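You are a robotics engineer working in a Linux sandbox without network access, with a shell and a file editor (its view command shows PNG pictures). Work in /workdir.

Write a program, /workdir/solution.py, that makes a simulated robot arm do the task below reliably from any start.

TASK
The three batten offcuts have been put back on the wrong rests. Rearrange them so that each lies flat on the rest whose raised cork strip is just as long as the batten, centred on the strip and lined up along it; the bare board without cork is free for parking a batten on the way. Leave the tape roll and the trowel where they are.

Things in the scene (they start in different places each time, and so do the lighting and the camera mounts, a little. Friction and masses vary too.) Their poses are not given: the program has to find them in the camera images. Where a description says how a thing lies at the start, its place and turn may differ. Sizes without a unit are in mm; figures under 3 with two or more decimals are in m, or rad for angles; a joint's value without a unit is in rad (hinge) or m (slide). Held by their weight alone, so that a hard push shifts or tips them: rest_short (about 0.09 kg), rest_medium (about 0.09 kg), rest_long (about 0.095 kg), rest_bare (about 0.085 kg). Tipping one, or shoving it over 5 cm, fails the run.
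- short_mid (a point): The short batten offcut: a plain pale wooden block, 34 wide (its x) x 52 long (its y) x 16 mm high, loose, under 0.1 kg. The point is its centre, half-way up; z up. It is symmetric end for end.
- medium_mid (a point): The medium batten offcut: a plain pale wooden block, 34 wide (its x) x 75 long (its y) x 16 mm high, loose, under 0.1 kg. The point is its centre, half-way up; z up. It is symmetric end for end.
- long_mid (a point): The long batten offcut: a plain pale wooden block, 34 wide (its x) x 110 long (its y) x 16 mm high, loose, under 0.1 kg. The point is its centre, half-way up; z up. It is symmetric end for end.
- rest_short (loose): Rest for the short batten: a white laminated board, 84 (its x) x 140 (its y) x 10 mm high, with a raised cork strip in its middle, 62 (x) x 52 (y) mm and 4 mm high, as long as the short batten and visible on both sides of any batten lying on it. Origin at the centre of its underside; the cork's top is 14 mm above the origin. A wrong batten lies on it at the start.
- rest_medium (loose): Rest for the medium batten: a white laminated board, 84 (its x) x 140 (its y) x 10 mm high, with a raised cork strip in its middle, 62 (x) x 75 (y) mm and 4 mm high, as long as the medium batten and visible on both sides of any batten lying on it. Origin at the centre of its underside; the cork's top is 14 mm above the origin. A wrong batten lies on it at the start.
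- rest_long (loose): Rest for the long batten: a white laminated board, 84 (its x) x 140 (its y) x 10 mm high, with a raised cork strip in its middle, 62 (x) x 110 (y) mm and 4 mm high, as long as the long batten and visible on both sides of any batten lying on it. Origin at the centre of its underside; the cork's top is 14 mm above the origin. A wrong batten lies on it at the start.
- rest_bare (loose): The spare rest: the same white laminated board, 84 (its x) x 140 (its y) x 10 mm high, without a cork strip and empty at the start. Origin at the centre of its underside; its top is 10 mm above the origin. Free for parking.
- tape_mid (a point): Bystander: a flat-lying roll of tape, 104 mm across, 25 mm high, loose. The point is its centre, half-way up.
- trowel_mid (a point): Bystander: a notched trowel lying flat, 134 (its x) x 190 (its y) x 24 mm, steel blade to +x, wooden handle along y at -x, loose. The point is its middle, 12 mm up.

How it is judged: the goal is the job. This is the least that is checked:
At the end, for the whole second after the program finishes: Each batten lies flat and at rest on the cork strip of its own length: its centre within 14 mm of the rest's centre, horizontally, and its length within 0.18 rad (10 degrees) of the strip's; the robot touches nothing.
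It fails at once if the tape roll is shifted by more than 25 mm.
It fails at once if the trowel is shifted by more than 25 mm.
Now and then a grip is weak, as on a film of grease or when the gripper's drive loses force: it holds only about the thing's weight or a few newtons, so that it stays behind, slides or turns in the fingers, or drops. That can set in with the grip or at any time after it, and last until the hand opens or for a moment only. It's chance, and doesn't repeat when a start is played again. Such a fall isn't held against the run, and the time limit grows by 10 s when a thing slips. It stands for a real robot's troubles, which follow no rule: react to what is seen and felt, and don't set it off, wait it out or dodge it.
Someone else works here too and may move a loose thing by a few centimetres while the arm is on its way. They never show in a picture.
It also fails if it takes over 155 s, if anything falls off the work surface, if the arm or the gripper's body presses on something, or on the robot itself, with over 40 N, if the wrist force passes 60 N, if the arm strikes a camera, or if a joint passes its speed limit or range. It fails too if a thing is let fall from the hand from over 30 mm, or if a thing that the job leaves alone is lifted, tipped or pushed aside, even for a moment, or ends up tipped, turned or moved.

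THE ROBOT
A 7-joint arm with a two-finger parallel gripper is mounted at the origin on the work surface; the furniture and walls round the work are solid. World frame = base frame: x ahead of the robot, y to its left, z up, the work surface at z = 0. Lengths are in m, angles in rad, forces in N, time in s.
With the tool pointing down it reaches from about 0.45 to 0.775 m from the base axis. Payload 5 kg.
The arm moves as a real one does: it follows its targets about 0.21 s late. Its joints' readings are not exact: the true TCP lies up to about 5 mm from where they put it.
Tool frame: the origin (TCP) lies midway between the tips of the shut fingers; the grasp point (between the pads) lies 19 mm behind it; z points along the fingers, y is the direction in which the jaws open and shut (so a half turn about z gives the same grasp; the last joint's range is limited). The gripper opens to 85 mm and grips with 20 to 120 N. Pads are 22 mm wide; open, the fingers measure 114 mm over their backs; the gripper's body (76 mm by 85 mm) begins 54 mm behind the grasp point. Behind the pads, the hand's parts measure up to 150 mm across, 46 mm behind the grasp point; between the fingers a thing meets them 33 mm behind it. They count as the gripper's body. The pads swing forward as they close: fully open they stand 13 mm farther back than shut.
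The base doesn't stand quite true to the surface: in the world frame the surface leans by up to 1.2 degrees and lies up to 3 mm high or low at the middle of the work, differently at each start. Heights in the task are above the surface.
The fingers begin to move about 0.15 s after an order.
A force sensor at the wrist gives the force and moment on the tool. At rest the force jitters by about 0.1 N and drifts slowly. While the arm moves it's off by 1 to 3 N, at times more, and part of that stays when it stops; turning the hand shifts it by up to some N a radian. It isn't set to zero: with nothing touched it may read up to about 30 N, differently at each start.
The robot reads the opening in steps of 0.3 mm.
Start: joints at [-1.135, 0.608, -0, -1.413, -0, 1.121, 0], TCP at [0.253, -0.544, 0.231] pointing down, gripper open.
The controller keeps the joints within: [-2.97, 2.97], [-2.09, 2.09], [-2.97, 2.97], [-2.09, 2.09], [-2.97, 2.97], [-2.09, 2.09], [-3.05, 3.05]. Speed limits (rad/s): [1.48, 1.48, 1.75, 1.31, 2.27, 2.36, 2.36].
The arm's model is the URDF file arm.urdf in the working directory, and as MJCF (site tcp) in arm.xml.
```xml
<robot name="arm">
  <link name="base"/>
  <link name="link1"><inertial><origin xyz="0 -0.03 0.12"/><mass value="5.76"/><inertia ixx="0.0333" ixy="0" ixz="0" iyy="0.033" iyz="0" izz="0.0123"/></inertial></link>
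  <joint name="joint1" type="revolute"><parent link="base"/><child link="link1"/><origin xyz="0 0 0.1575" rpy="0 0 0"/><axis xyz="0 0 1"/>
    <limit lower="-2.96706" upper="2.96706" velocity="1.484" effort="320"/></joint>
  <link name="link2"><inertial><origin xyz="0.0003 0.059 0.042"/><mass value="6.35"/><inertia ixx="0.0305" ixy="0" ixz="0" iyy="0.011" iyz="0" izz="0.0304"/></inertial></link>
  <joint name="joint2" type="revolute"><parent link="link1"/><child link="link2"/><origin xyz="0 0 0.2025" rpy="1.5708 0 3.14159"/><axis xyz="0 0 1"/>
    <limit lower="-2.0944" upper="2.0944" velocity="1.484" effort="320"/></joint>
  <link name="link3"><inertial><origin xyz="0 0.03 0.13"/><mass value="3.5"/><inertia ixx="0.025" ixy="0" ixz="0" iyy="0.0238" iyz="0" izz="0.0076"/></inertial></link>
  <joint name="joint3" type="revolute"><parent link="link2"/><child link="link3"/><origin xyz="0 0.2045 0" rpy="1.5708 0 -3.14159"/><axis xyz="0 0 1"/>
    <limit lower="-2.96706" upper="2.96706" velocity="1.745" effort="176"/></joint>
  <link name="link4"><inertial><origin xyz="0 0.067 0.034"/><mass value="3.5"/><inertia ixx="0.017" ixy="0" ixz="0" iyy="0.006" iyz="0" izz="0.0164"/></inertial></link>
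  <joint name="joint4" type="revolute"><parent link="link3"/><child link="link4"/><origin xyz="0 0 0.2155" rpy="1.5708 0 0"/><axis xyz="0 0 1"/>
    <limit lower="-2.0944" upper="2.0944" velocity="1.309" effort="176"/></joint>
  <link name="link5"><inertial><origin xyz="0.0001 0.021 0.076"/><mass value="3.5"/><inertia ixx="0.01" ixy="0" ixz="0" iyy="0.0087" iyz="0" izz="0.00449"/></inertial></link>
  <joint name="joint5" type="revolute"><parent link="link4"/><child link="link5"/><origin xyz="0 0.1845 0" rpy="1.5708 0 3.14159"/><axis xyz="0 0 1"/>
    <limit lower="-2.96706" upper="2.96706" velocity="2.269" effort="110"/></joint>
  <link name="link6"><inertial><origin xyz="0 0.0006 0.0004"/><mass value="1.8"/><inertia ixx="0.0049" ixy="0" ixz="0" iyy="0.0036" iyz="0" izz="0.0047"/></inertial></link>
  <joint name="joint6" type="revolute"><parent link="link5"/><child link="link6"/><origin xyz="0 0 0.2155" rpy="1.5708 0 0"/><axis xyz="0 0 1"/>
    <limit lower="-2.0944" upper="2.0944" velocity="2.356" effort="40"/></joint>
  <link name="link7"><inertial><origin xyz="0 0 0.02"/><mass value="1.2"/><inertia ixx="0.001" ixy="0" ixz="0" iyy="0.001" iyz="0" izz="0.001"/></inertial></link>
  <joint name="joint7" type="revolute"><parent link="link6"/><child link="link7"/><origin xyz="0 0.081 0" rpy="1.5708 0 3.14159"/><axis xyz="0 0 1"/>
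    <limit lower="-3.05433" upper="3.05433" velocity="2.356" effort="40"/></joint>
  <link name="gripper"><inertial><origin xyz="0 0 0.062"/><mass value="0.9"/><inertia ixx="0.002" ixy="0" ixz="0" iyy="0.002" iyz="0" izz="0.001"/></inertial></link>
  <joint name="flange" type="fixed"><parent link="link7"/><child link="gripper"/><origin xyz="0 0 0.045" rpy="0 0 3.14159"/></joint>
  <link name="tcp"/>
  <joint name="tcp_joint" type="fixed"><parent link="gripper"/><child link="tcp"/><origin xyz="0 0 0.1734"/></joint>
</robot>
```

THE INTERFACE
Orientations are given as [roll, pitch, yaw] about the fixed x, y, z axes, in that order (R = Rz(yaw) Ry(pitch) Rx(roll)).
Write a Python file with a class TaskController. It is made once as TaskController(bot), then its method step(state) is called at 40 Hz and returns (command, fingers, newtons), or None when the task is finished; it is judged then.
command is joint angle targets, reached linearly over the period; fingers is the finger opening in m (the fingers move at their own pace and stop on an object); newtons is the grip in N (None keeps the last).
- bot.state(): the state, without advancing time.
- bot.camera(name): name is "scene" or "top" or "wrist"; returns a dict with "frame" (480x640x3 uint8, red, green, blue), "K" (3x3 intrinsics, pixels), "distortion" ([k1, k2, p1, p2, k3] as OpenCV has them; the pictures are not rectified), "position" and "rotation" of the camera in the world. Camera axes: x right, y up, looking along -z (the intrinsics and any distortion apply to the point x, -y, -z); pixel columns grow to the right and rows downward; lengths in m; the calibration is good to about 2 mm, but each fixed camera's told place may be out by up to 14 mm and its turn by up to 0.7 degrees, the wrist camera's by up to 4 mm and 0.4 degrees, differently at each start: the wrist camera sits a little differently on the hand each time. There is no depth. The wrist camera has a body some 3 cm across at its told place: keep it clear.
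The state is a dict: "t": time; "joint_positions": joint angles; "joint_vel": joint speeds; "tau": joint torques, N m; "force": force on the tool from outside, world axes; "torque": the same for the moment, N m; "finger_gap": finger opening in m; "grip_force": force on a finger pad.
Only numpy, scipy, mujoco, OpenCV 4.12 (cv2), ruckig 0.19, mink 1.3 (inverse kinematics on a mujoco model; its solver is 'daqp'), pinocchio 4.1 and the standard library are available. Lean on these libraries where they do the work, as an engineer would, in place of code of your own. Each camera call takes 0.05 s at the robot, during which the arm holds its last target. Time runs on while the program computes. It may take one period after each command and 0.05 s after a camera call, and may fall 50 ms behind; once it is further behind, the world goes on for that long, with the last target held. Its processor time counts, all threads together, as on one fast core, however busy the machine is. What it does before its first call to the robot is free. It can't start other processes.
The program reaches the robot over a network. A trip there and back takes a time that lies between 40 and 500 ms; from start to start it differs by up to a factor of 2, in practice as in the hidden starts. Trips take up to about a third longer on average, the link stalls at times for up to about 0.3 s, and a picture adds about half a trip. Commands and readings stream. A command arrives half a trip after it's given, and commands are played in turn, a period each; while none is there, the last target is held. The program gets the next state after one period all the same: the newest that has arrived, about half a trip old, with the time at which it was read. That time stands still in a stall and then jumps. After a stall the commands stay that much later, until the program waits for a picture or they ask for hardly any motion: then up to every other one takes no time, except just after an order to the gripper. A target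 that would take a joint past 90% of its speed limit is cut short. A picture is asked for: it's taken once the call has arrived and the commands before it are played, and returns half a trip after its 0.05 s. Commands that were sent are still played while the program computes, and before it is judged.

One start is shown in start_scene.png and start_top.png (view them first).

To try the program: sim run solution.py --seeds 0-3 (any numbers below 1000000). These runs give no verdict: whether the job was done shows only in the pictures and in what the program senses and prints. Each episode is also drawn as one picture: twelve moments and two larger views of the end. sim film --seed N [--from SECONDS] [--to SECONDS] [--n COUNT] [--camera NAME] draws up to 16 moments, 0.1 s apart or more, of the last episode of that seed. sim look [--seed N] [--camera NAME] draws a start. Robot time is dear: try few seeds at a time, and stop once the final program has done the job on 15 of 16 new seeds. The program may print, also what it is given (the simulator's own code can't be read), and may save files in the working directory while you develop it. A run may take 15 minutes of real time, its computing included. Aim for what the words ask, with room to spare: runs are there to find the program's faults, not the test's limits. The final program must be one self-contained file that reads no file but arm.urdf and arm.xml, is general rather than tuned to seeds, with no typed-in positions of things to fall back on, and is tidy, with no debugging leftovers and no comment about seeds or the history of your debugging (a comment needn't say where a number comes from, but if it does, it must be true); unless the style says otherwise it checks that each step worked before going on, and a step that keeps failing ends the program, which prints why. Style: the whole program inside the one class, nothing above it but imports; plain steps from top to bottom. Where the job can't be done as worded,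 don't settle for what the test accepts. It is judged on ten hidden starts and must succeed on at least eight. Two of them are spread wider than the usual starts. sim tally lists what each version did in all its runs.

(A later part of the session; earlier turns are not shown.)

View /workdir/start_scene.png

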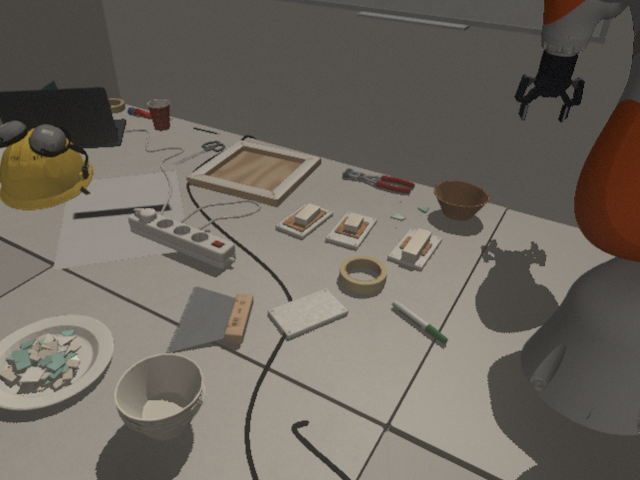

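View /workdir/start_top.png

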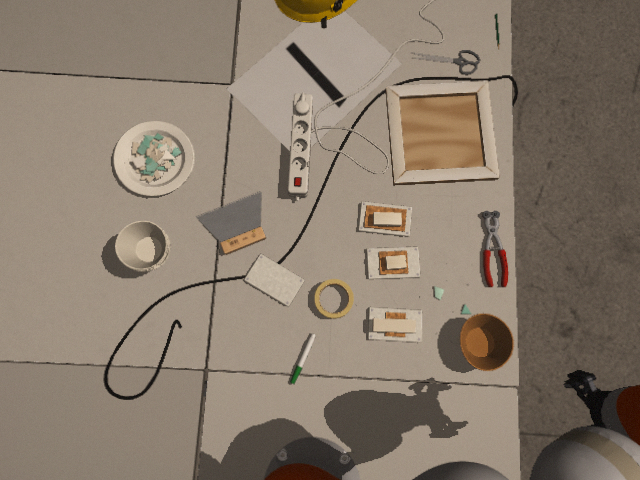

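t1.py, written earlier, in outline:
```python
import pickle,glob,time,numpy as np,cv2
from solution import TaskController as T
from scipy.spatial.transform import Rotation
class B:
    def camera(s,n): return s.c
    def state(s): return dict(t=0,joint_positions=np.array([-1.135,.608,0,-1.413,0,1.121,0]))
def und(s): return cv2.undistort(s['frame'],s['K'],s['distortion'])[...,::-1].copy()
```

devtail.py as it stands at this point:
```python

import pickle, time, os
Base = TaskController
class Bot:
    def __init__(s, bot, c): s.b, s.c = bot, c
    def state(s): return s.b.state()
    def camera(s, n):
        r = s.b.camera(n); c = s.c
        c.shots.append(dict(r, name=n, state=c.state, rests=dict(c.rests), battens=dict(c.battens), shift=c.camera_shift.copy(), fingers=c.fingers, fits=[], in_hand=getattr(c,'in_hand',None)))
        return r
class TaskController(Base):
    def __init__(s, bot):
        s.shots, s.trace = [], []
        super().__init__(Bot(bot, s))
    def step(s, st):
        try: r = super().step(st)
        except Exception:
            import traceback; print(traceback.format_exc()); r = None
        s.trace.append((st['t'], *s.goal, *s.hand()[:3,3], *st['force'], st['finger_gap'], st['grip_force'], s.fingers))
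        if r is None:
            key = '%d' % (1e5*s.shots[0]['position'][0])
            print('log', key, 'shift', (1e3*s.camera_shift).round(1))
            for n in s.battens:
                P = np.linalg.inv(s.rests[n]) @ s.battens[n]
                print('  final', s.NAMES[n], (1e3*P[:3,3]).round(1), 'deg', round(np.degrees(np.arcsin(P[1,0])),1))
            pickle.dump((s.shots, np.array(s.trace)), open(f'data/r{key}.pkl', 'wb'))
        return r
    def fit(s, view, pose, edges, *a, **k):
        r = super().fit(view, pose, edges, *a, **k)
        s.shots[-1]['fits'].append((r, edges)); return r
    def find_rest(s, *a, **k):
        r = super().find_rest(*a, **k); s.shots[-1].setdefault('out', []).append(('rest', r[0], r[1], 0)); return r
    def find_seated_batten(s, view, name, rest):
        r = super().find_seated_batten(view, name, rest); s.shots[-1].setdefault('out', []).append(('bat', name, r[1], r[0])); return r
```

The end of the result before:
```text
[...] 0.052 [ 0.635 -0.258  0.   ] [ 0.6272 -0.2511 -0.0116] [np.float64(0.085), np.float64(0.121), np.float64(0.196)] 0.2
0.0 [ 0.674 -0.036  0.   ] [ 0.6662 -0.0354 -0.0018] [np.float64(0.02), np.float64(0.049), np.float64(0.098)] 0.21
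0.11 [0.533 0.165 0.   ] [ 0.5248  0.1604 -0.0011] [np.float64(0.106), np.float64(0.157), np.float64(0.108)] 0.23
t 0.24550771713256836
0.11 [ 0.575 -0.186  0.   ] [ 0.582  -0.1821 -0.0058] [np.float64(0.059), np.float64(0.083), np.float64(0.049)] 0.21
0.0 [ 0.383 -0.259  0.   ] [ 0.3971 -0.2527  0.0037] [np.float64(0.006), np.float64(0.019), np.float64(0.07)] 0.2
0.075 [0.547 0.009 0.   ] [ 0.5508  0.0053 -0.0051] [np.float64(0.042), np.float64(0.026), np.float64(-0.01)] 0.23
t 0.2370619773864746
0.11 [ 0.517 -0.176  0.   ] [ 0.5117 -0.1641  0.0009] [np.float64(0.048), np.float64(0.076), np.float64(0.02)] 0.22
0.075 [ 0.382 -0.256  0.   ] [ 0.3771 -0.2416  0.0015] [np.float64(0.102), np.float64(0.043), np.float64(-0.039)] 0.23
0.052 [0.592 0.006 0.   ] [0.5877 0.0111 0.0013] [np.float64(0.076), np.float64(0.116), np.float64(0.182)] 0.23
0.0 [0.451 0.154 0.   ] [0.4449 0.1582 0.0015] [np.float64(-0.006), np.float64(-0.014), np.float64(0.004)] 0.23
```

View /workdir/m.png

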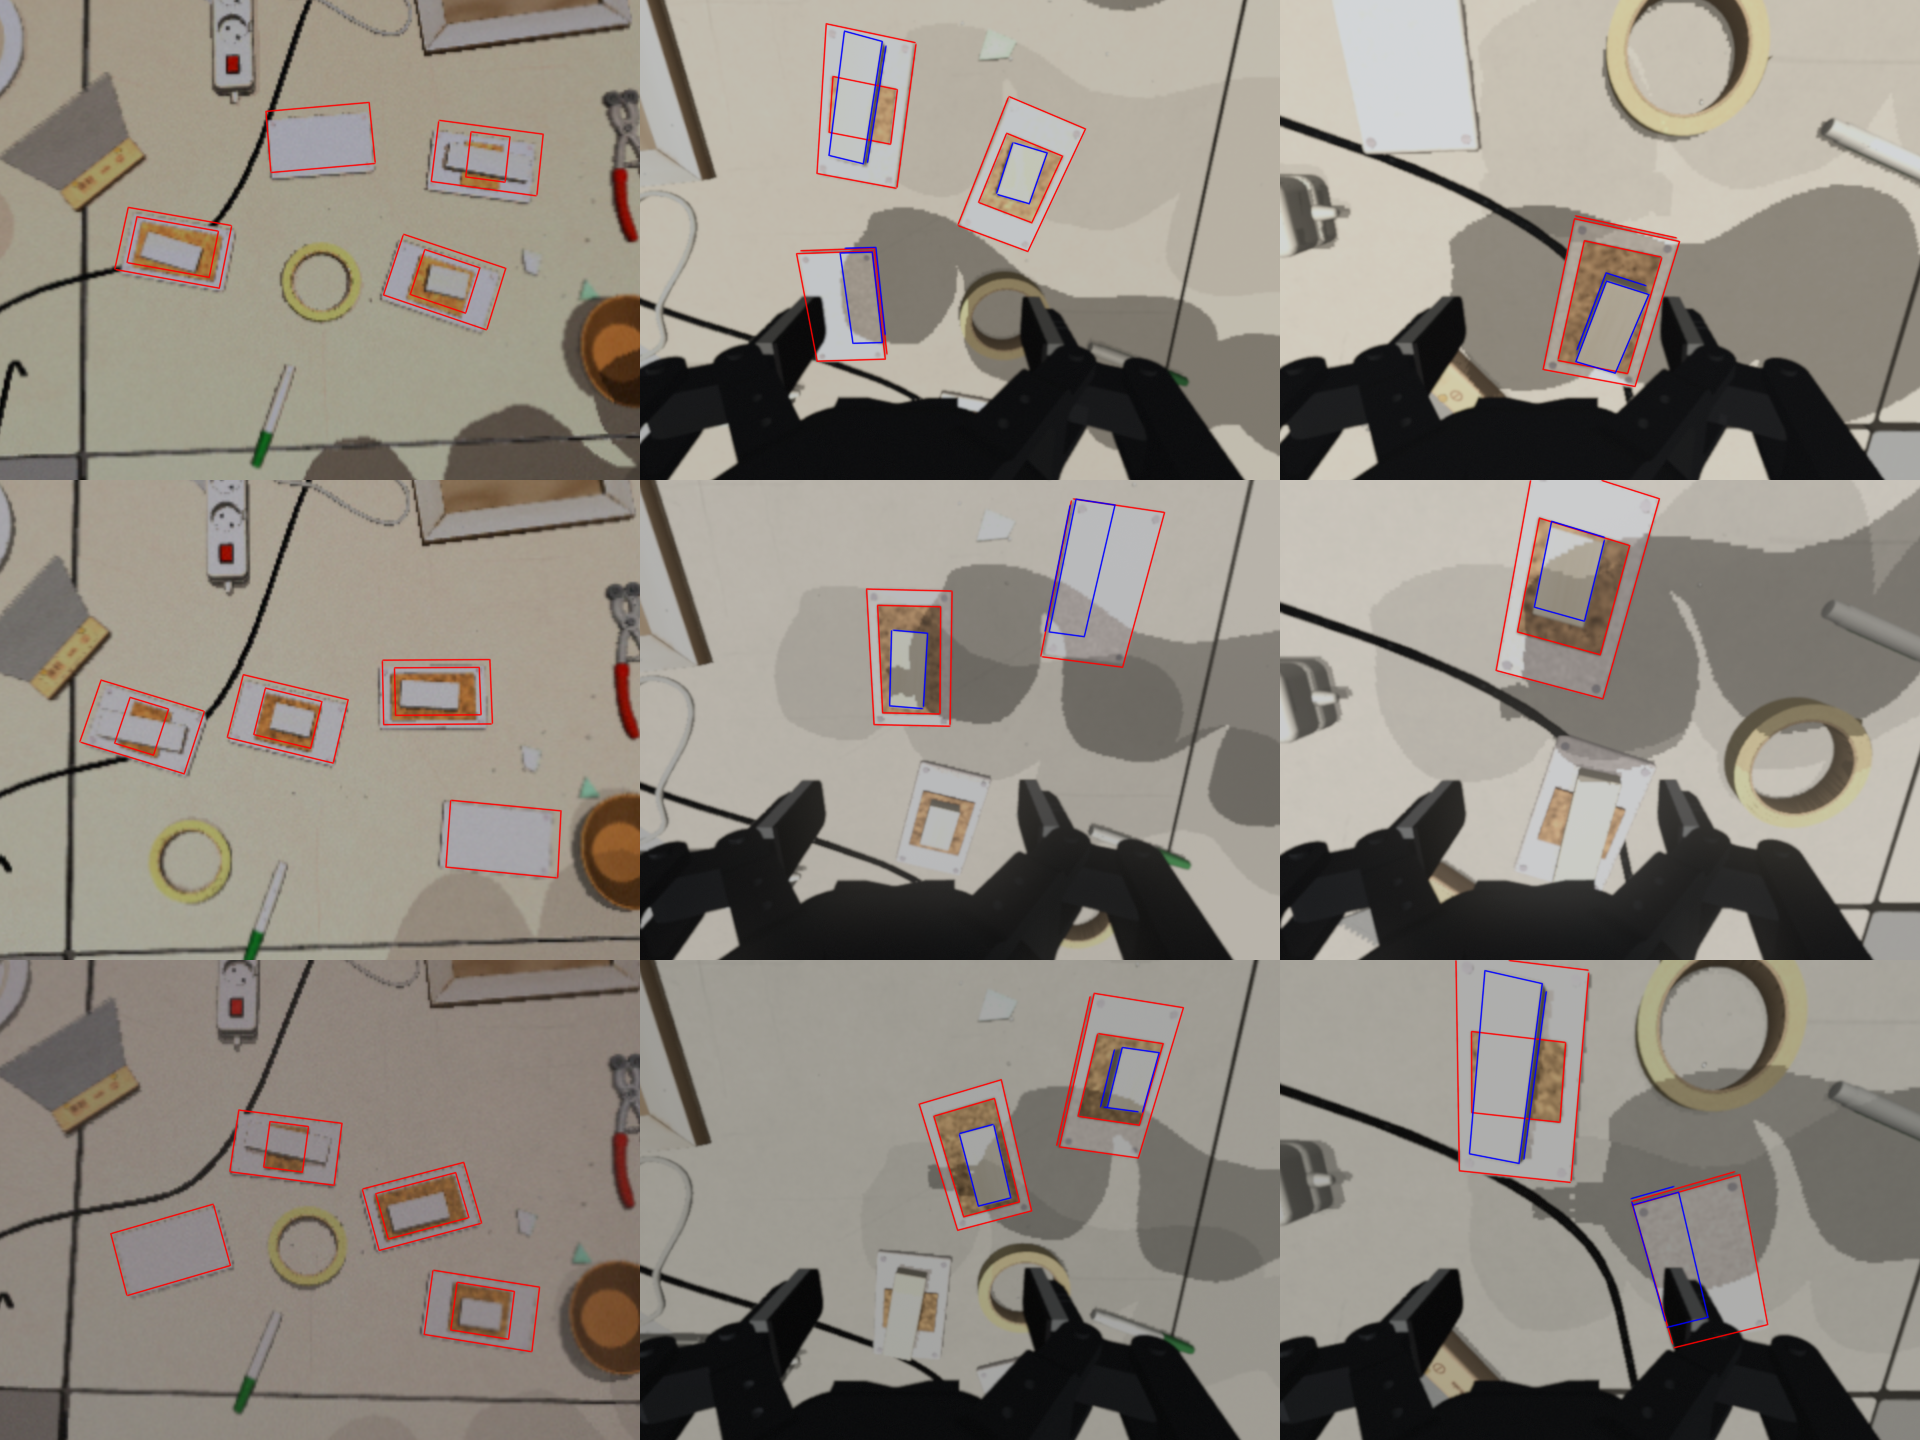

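```bash
cd /workdir; cat solution.py devtail.py > dev.py; cat >> dev.py <<'E'
    def job(s):
        yield from s.survey(s.find_boards())
        things=[(s.rests[0.0],.010)]+[(s.battens[n],.016) for n in (0.052,0.075)]
        for P,h in things:
            s.fingers=s.OPEN
            x,y,z=P[:3,3]; z+=h; yaw=s.hand_yaw(P)
            yield from s.move(*s.goal[:2],z+.04,s.goal[3])
            yield from s.move(x,y,z+.04,yaw)
            yield from s.move(x,y,z+.014,yaw); yield from s.look()
            yield from s.set_fingers(0.0)
            yield from s.move(x,y,z+.006,yaw); yield from s.settle()
            for i in range(12): yield
            f=s.state['force'][2]; i0=len(s.trace)
            yield from s.move(x,y,z-.008,yaw,speed=.004,stop=lambda:s.state['force'][2]-f>2)
            for i in range(25): yield
            T=np.array(s.trace[i0:]); k=np.argmax(T[:,10]-f>1.0)
            print('vision top %.4f touch %.4f diff %.1f mm; final cmd %.4f meas %.4f F %.1f'%(z,T[k,7],1e3*(T[k,7]-z),s.goal[2],T[-1,7],T[-1,10]-f), P[:2,3].round(3))
            s.shots[-1]['touch']=T[k,7]
            yield from s.move(x,y,z+.03,yaw)
E
sim run dev.py --seeds 5-7
```

```text
seed 5: stopped at 25.25 s: the force at the wrist passed 60 N (25.25 s, 0.95 s of it while the program computed)
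  peaks (forces smoothed over 0.04 s; joint_speed as a share of its limit): {'wrist_N': 60.21, 'joint_speed': 0.84}
  printed:
    vision top 0.0084 touch 0.0110 diff 2.6 mm; final cmd 0.0091 meas 0.0105 F 41.5 [ 0.666 -0.032]
seed 6: stopped at 16.92 s: the force at the wrist passed 60 N (16.92 s, 0.96 s of it while the program computed)
  peaks (forces smoothed over 0.04 s; joint_speed as a share of its limit): {'wrist_N': 61.02, 'joint_speed': 0.58}
seed 7: stopped at 23.29 s: the force at the wrist passed 60 N (23.29 s, 1.05 s of it while the program computed)
  peaks (forces smoothed over 0.04 s; joint_speed as a share of its limit): {'wrist_N': 60.46, 'joint_speed': 0.89}
  printed:
    vision top 0.0046 touch 0.0105 diff 5.9 mm; final cmd 0.0091 meas 0.0102 F 29.6 [ 0.644 -0.242]
seed 5 drawn, picture: /workdir/pics/film_6_5.png
seed 6 drawn, picture: /workdir/pics/film_6_6.png
seed 7 drawn, picture: /workdir/pics/film_6_7.png
3 run
```

```bash
cd /workdir; python3 - <<'E'
s=open('devtail.py').read()
s=s.replace("""        if r is None:
            key = '%d' % (1e5*s.shots[0]['position'][0])
""","""        key = '%d' % (1e5*s.shots[0]['position'][0]); os.makedirs(f'data/{key}', exist_ok=True)
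        while s.saved < len(s.shots):
            if s.saved == 0: print('log', key)
            pickle.dump(s.shots[s.saved], open(f'data/{key}/{s.saved:03d}.pkl', 'wb')); s.saved += 1
        if r is None or len(s.trace) % 40 == 0: np.save(f'data/{key}/trace.npy', np.array(s.trace))
        if r is None:
""").replace("s.shots, s.trace = [], []","s.shots, s.trace, s.saved = [], [], 0").replace("""            pickle.dump((s.shots, np.array(s.trace)), open(f'data/r{key}.pkl', 'wb'))
""","").replace("s.fingers))","s.fingers, *s.target.q))").replace("print('log', key, 'shift'","print('shift'")
open('devtail.py','w').write(s)
E
cat solution.py devtail.py > dev.py; cat >> dev.py <<'E'
    def job(s):
        yield from s.survey(s.find_boards())
        things=[(s.battens[n],.016,n) for n in s.LENGTHS]+[(s.rests[0.0],.010,0)]
        for P,h,n in things:
            s.fingers=s.OPEN
            x,y,z=P[:3,3]; z+=h; yaw=s.hand_yaw(P)
            yield from s.move(*s.goal[:2],z+.04,s.goal[3])
            yield from s.move(x,y,z+.04,yaw)
            yield from s.move(x,y,z+.016,yaw); yield from s.look()
            if n==.075: continue
            yield from s.set_fingers(0.0)
            yield from s.move(x,y,z+.010,yaw); yield from s.settle()
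            for i in range(12): yield
            f=s.state['force'][2]; i0=len(s.trace)
            yield from s.move(x,y,z-.004,yaw,speed=.0014,stop=lambda:s.state['force'][2]-f>1.5)
            T=np.array(s.trace[i0:]); k=np.argmax(T[:,10]-f>1.0)
            print(n,'vision top %.4f touch %.4f diff %.1f mm'%(z,T[k,7],1e3*(T[k,7]-z)), P[:2,3].round(3))
            yield from s.move(x,y,z+.03,yaw)
E
sim run dev.py --seeds 5-7
```

```text
seed 5: ran (46.58 s, 1.08 s of it while the program computed)
  peaks (forces smoothed over 0.04 s; joint_speed as a share of its limit): {'wrist_N': 17.57, 'joint_speed': 0.84}
  printed:
    log 32159
    0.052 vision top 0.0260 touch 0.0283 diff 2.3 mm [ 0.474 -0.191]
    0.11 vision top 0.0213 touch 0.0273 diff 6.0 mm [ 0.634 -0.252]
    0 vision top 0.0063 touch 0.0110 diff 4.7 mm [ 0.666 -0.03 ]
    shift [-2.8  3.5  0.3]
      final short [-164.8   24.1   18.6] deg -5.5
      final long [ 194.7 -381.8    7.3] deg -1.5
      final medium [-76.5 348.5  18. ] deg 1.9
seed 6: ran (43.11 s, 0.88 s of it while the program computed)
  peaks (forces smoothed over 0.04 s; joint_speed as a share of its limit): {'wrist_N': 33.26, 'joint_speed': 0.6}
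  printed:
    log 34479
    0.052 vision top 0.0302 touch 0.0365 diff 6.3 mm [ 0.38  -0.242]
    0.11 vision top 0.0285 touch 0.0343 diff 5.8 mm [0.596 0.011]
    0 vision top 0.0102 touch 0.0165 diff 6.3 mm [0.45  0.157]
    shift [-3.1 -0.6  3.9]
      final short [-183.2 -275.7   16.7] deg -1.5
      final medium [112.7  97.9  13.1] deg 23.0
      final long [125.6 147.1  12.4] deg -28.2
seed 7: ran (41.82 s, 1.02 s of it while the program computed)
  peaks (forces smoothed over 0.04 s; joint_speed as a share of its limit): {'wrist_N': 15.61, 'joint_speed': 0.88}
  printed:
    log 32718
    0.052 vision top 0.0243 touch 0.0291 diff 4.9 mm [ 0.424 -0.181]
    0.11 vision top 0.0282 touch 0.0340 diff 5.8 mm [ 0.667 -0.035]
    0 vision top 0.0051 touch 0.0106 diff 5.5 mm [ 0.644 -0.243]
    shift [-0.8 -0.2  1.8]
      final short [-201.5 -190.7   10.4] deg 27.8
      final long [ 185.9 -174.7   12. ] deg -7.8
      final medium [180.6 314.4  19.3] deg -25.5
seed 5 drawn, picture: /workdir/pics/film_9_5.png
seed 6 drawn, picture: /workdir/pics/film_9_6.png
seed 7 drawn, picture: /workdir/pics/film_9_7.png
3 run
```

```bash
cd /workdir; cat > t4.py <<'E'
from t1 import *
def load(k): return [pickle.load(open(f,'rb')) for f in sorted(glob.glob(f'data/{k}/*.pkl'))]
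touch={'32159':{.052:.0283,.11:.0273,0:.011},'34479':{.052:.0365,.11:.0343,0:.0165},'32718':{.052:.0291,.11:.034,0:.0106}}
if __name__=='__main__':
 rows=[]
 for k in touch:
  S=load(k); c.camera_shift=S[-1]['shift']; R=S[-1]['rests']; Bt=S[-1]['battens']; c.rests=R
  row=[]
  for i,s in enumerate(S[1:]):
    b.c=s; v=c.picture('wrist'); c.state=s['state']; H=c.hand(); n=c.nearest_rest(H); P=R[n]
    bn=min(Bt,key=lambda j:np.linalg.norm(Bt[j][:2,3]-P[:2,3])) if n else 0
    t=touch[k].get(bn,np.nan)-(.03 if n else .01)
    fr=[.003,.003,.005,.03,.004,.004]
    e1=c.box_edges(v,P,.084,.14,0,.01); A=c.fit(v,P,e1,fr); o=[A[0][2,3]]
    im=cv2.resize(und(s),None,fx=3,fy=3,interpolation=cv2.INTER_CUBIC); draw(im,v,A[0],e1,(0,0,255),3)
    if n:
        e2=c.box_edges(v,P,.062,n,.01,.014); A=c.fit(v,P,e2,fr); o.append(A[0][2,3]); draw(im,v,A[0],e2,(0,0,255),3)
        e3=c.box_edges(v,Bt[bn],.034,bn,0,.016); A=c.fit(v,Bt[bn],e3,fr); o.append(A[0][2,3]-.014); draw(im,v,A[0],e3,(255,0,0),3)
    print(k,n,bn,'camz %.3f'%v.position[2],'board,cork,batten err',np.round(1e3*(np.array(o)-t),1))
    for p in v.points: im[int(p[1]*3+1.5)%1440,int(p[0]*3+1.5)%1920]=(0,255,0)
    if k=='32159' and i<4: rows.append(im[350:1200,450:1050]); 
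 cv2.imwrite('m.png',np.vstack([np.hstack(rows[:2]),np.hstack(rows[2:])]))
 for k in touch:
  T=np.load(f'data/{k}/trace.npy'); dq=np.abs(np.diff(T[:,-7:],axis=0))*40/[1.48,1.48,1.75,1.31,2.27,2.36,2.36]; print(dq.max(0).round(2),T[dq.argmax(0),0].round(1))
E
python3 t4.py
```

View /workdir/m.png

```text
32159 0.075 0.052 camz 0.244 board,cork,batten err [-2.8 -3.4 -2.6]
32159 0.052 0.11 camz 0.240 board,cork,batten err [-5.3 -3.3 -5.7]
32159 0.0 0 camz 0.235 board,cork,batten err [-4.8]
32159 0.11 0.075 camz 0.240 board,cork,batten err [nan nan nan]
32159 0.075 0.052 camz 0.186 board,cork,batten err [-3.  -2.7 -1.9]
32159 0.11 0.075 camz 0.189 board,cork,batten err [nan nan nan]
32159 0.052 0.11 camz 0.181 board,cork,batten err [-4.5 -2.8 -3.4]
32159 0.0 0 camz 0.166 board,cork,batten err [-4.4]
34479 0.075 0.052 camz 0.239 board,cork,batten err [-7.1 -3.7 -3.7]
34479 0.11 0.075 camz 0.239 board,cork,batten err [nan nan nan]
34479 0.052 0.11 camz 0.238 board,cork,batten err [-6.4 -3.8 -2.9]
34479 0.0 0 camz 0.237 board,cork,batten err [-6.4]
34479 0.075 0.052 camz 0.185 board,cork,batten err [-5.9 -3.4 -0.9]
34479 0.11 0.075 camz 0.184 board,cork,batten err [nan nan nan]
34479 0.052 0.11 camz 0.183 board,cork,batten err [-5.3 -3.  -2.7]
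34479 0.0 0 camz 0.165 board,cork,batten err [-5.1]
32718 0.075 0.052 camz 0.241 board,cork,batten err [-6.9 -3.  -0. ]
32718 0.0 0 camz 0.235 board,cork,batten err [-6.6]
32718 0.052 0.11 camz 0.236 board,cork,batten err [-6.7 -3.2 -1.3]
32718 0.11 0.075 camz 0.239 board,cork,batten err [nan nan nan]
32718 0.075 0.052 camz 0.181 board,cork,batten err [-5.4 -2.4 -1.1]
32718 0.11 0.075 camz 0.188 board,cork,batten err [nan nan nan]
32718 0.052 0.11 camz 0.185 board,cork,batten err [-5.4 -2.6 -1.5]
32718 0.0 0 camz 0.162 board,cork,batten err [-4.9]
[0.55 0.44 0.   0.96 0.   0.26 0.69] [ 1.6  4.7 23.7  4.7  4.7  4.7  1.6]
[0.59 0.28 0.   0.66 0.   0.26 0.69] [12.4  9.3 12.1 33.5 12.2  2.2 24.6]
[0.55 0.45 0.   0.98 0.   0.26 0.59] [ 1.3  4.5 11.9  4.5  4.4  4.5 32.6]
```

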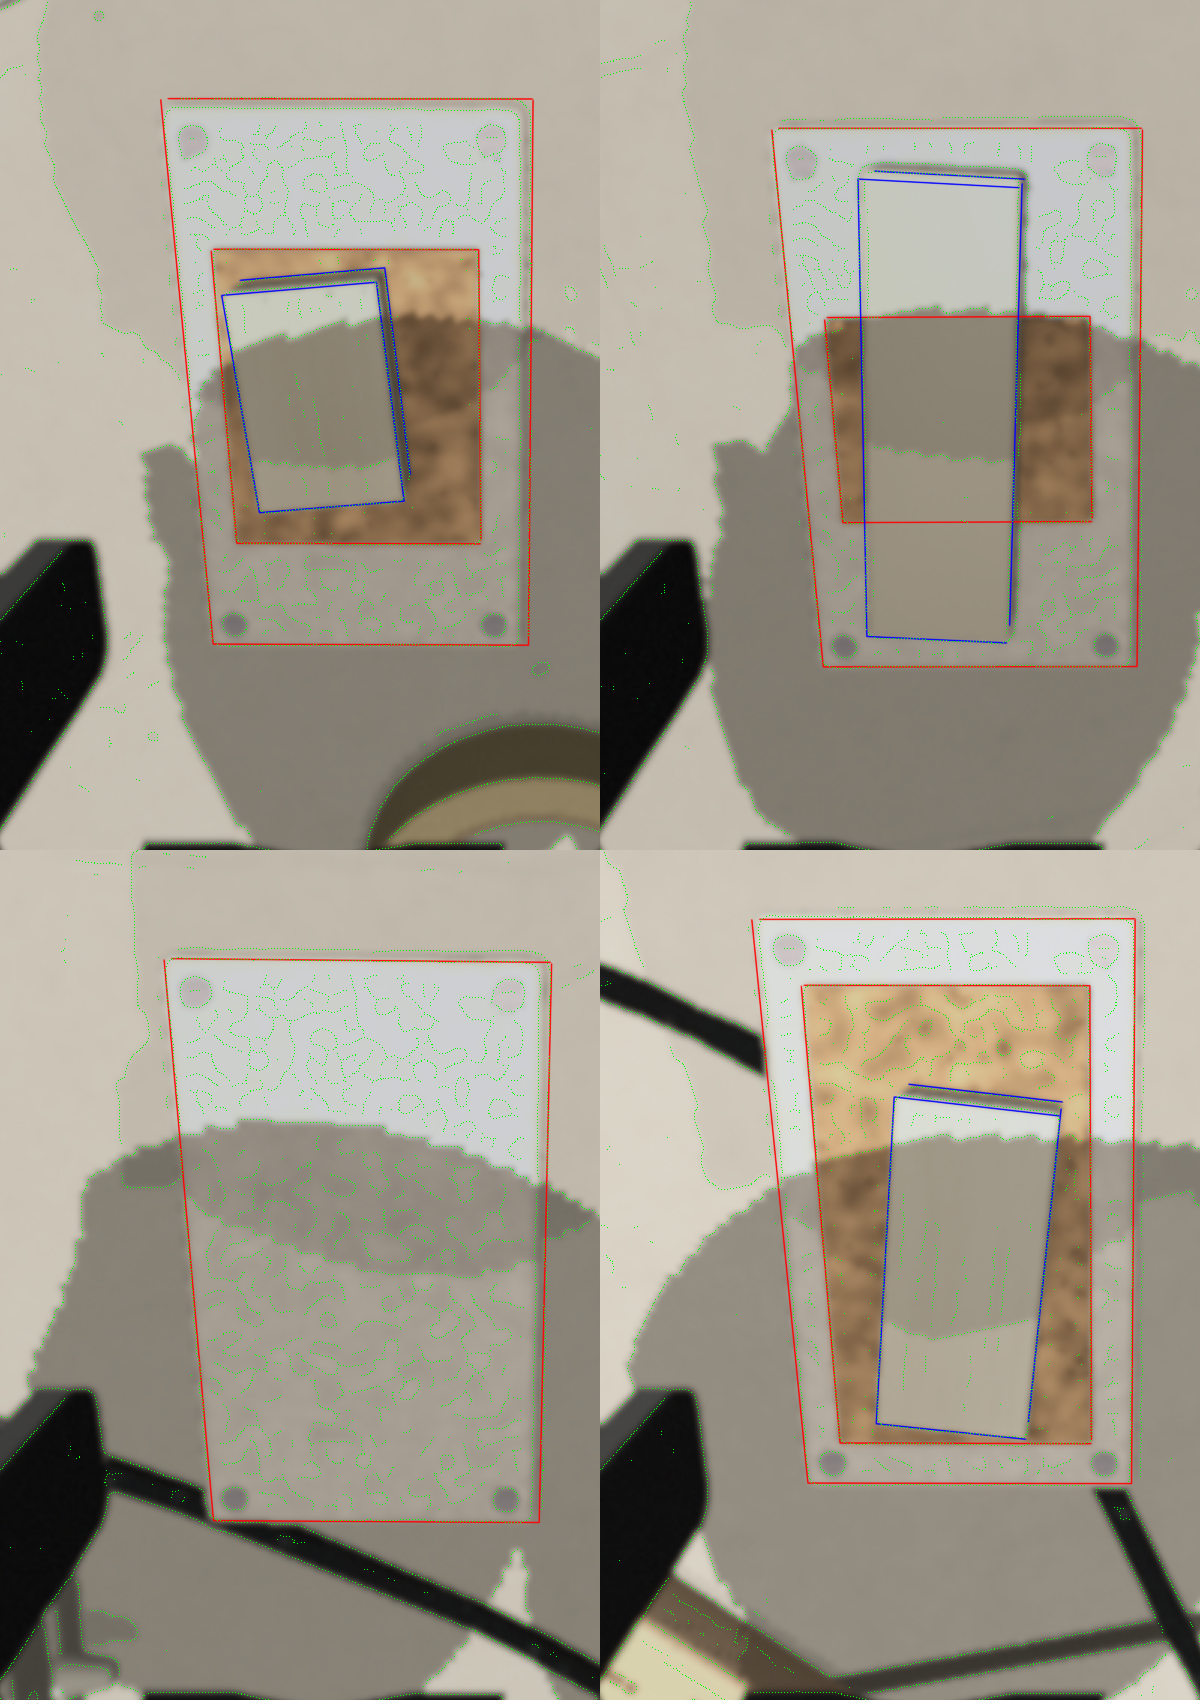

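```bash
cd /workdir; cat > t5.py <<'E'
from t4 import *
def screws(sx,sy,r):
    a=np.linspace(0,2*np.pi,7); ring=np.c_[r*np.cos(a),r*np.sin(a),0*a]
    return [e for x in(-sx,sx) for y in(-sy,sy) for e in zip(ring[:-1]+[x,y,.01],ring[1:]+[x,y,.01])]
pts=[];bd=[]
for k in touch:
  S=load(k); c.camera_shift=S[-1]['shift']; R=S[-1]['rests']; Bt=S[-1]['battens']; c.rests=R
  for i,s in enumerate(S[1:]):
    b.c=s; v=c.picture('wrist'); c.state=s['state']; H=c.hand(); n=c.nearest_rest(H); P=R[n]
    if not n: continue
    A=c.fit(v,P,c.box_edges(v,P,.062,n,.01,.014),[.003,.003,.005,.03,.004,.004])[0]
    q=c.unproject(v,v.points,A[2,3]+.01); q=c.apply(np.linalg.inv(A),np.c_[q,np.full(len(q),A[2,3]+.01)])
    pts.append(q[v.weights>.9,:2])
q=np.abs(np.vstack(pts))*1e3
h=np.histogram2d(q[:,0],q[:,1],bins=(300,400),range=((20,50),(40,80)))[0]
cv2.imwrite('m.png',cv2.resize(np.clip(cv2.GaussianBlur(h,(0,0),1)*250,0,255),None,fx=2,fy=2))
from scipy.optimize import least_squares
m=q[np.hypot(q[:,0]-34,q[:,1]-62)<6]
print(least_squares(lambda p:np.hypot(*(m-p[:2]).T)-p[2],[34,62,4],loss='cauchy',f_scale=.3).x)
E
python3 t5.py
```

View /workdir/m.png

```text
[34.15642484 62.71810409  3.56560549]
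[ WARN:0@1.039] global loadsave.cpp:1063 imwrite_ Unsupported depth image for selected encoder is fallbacked to CV_8U.
```

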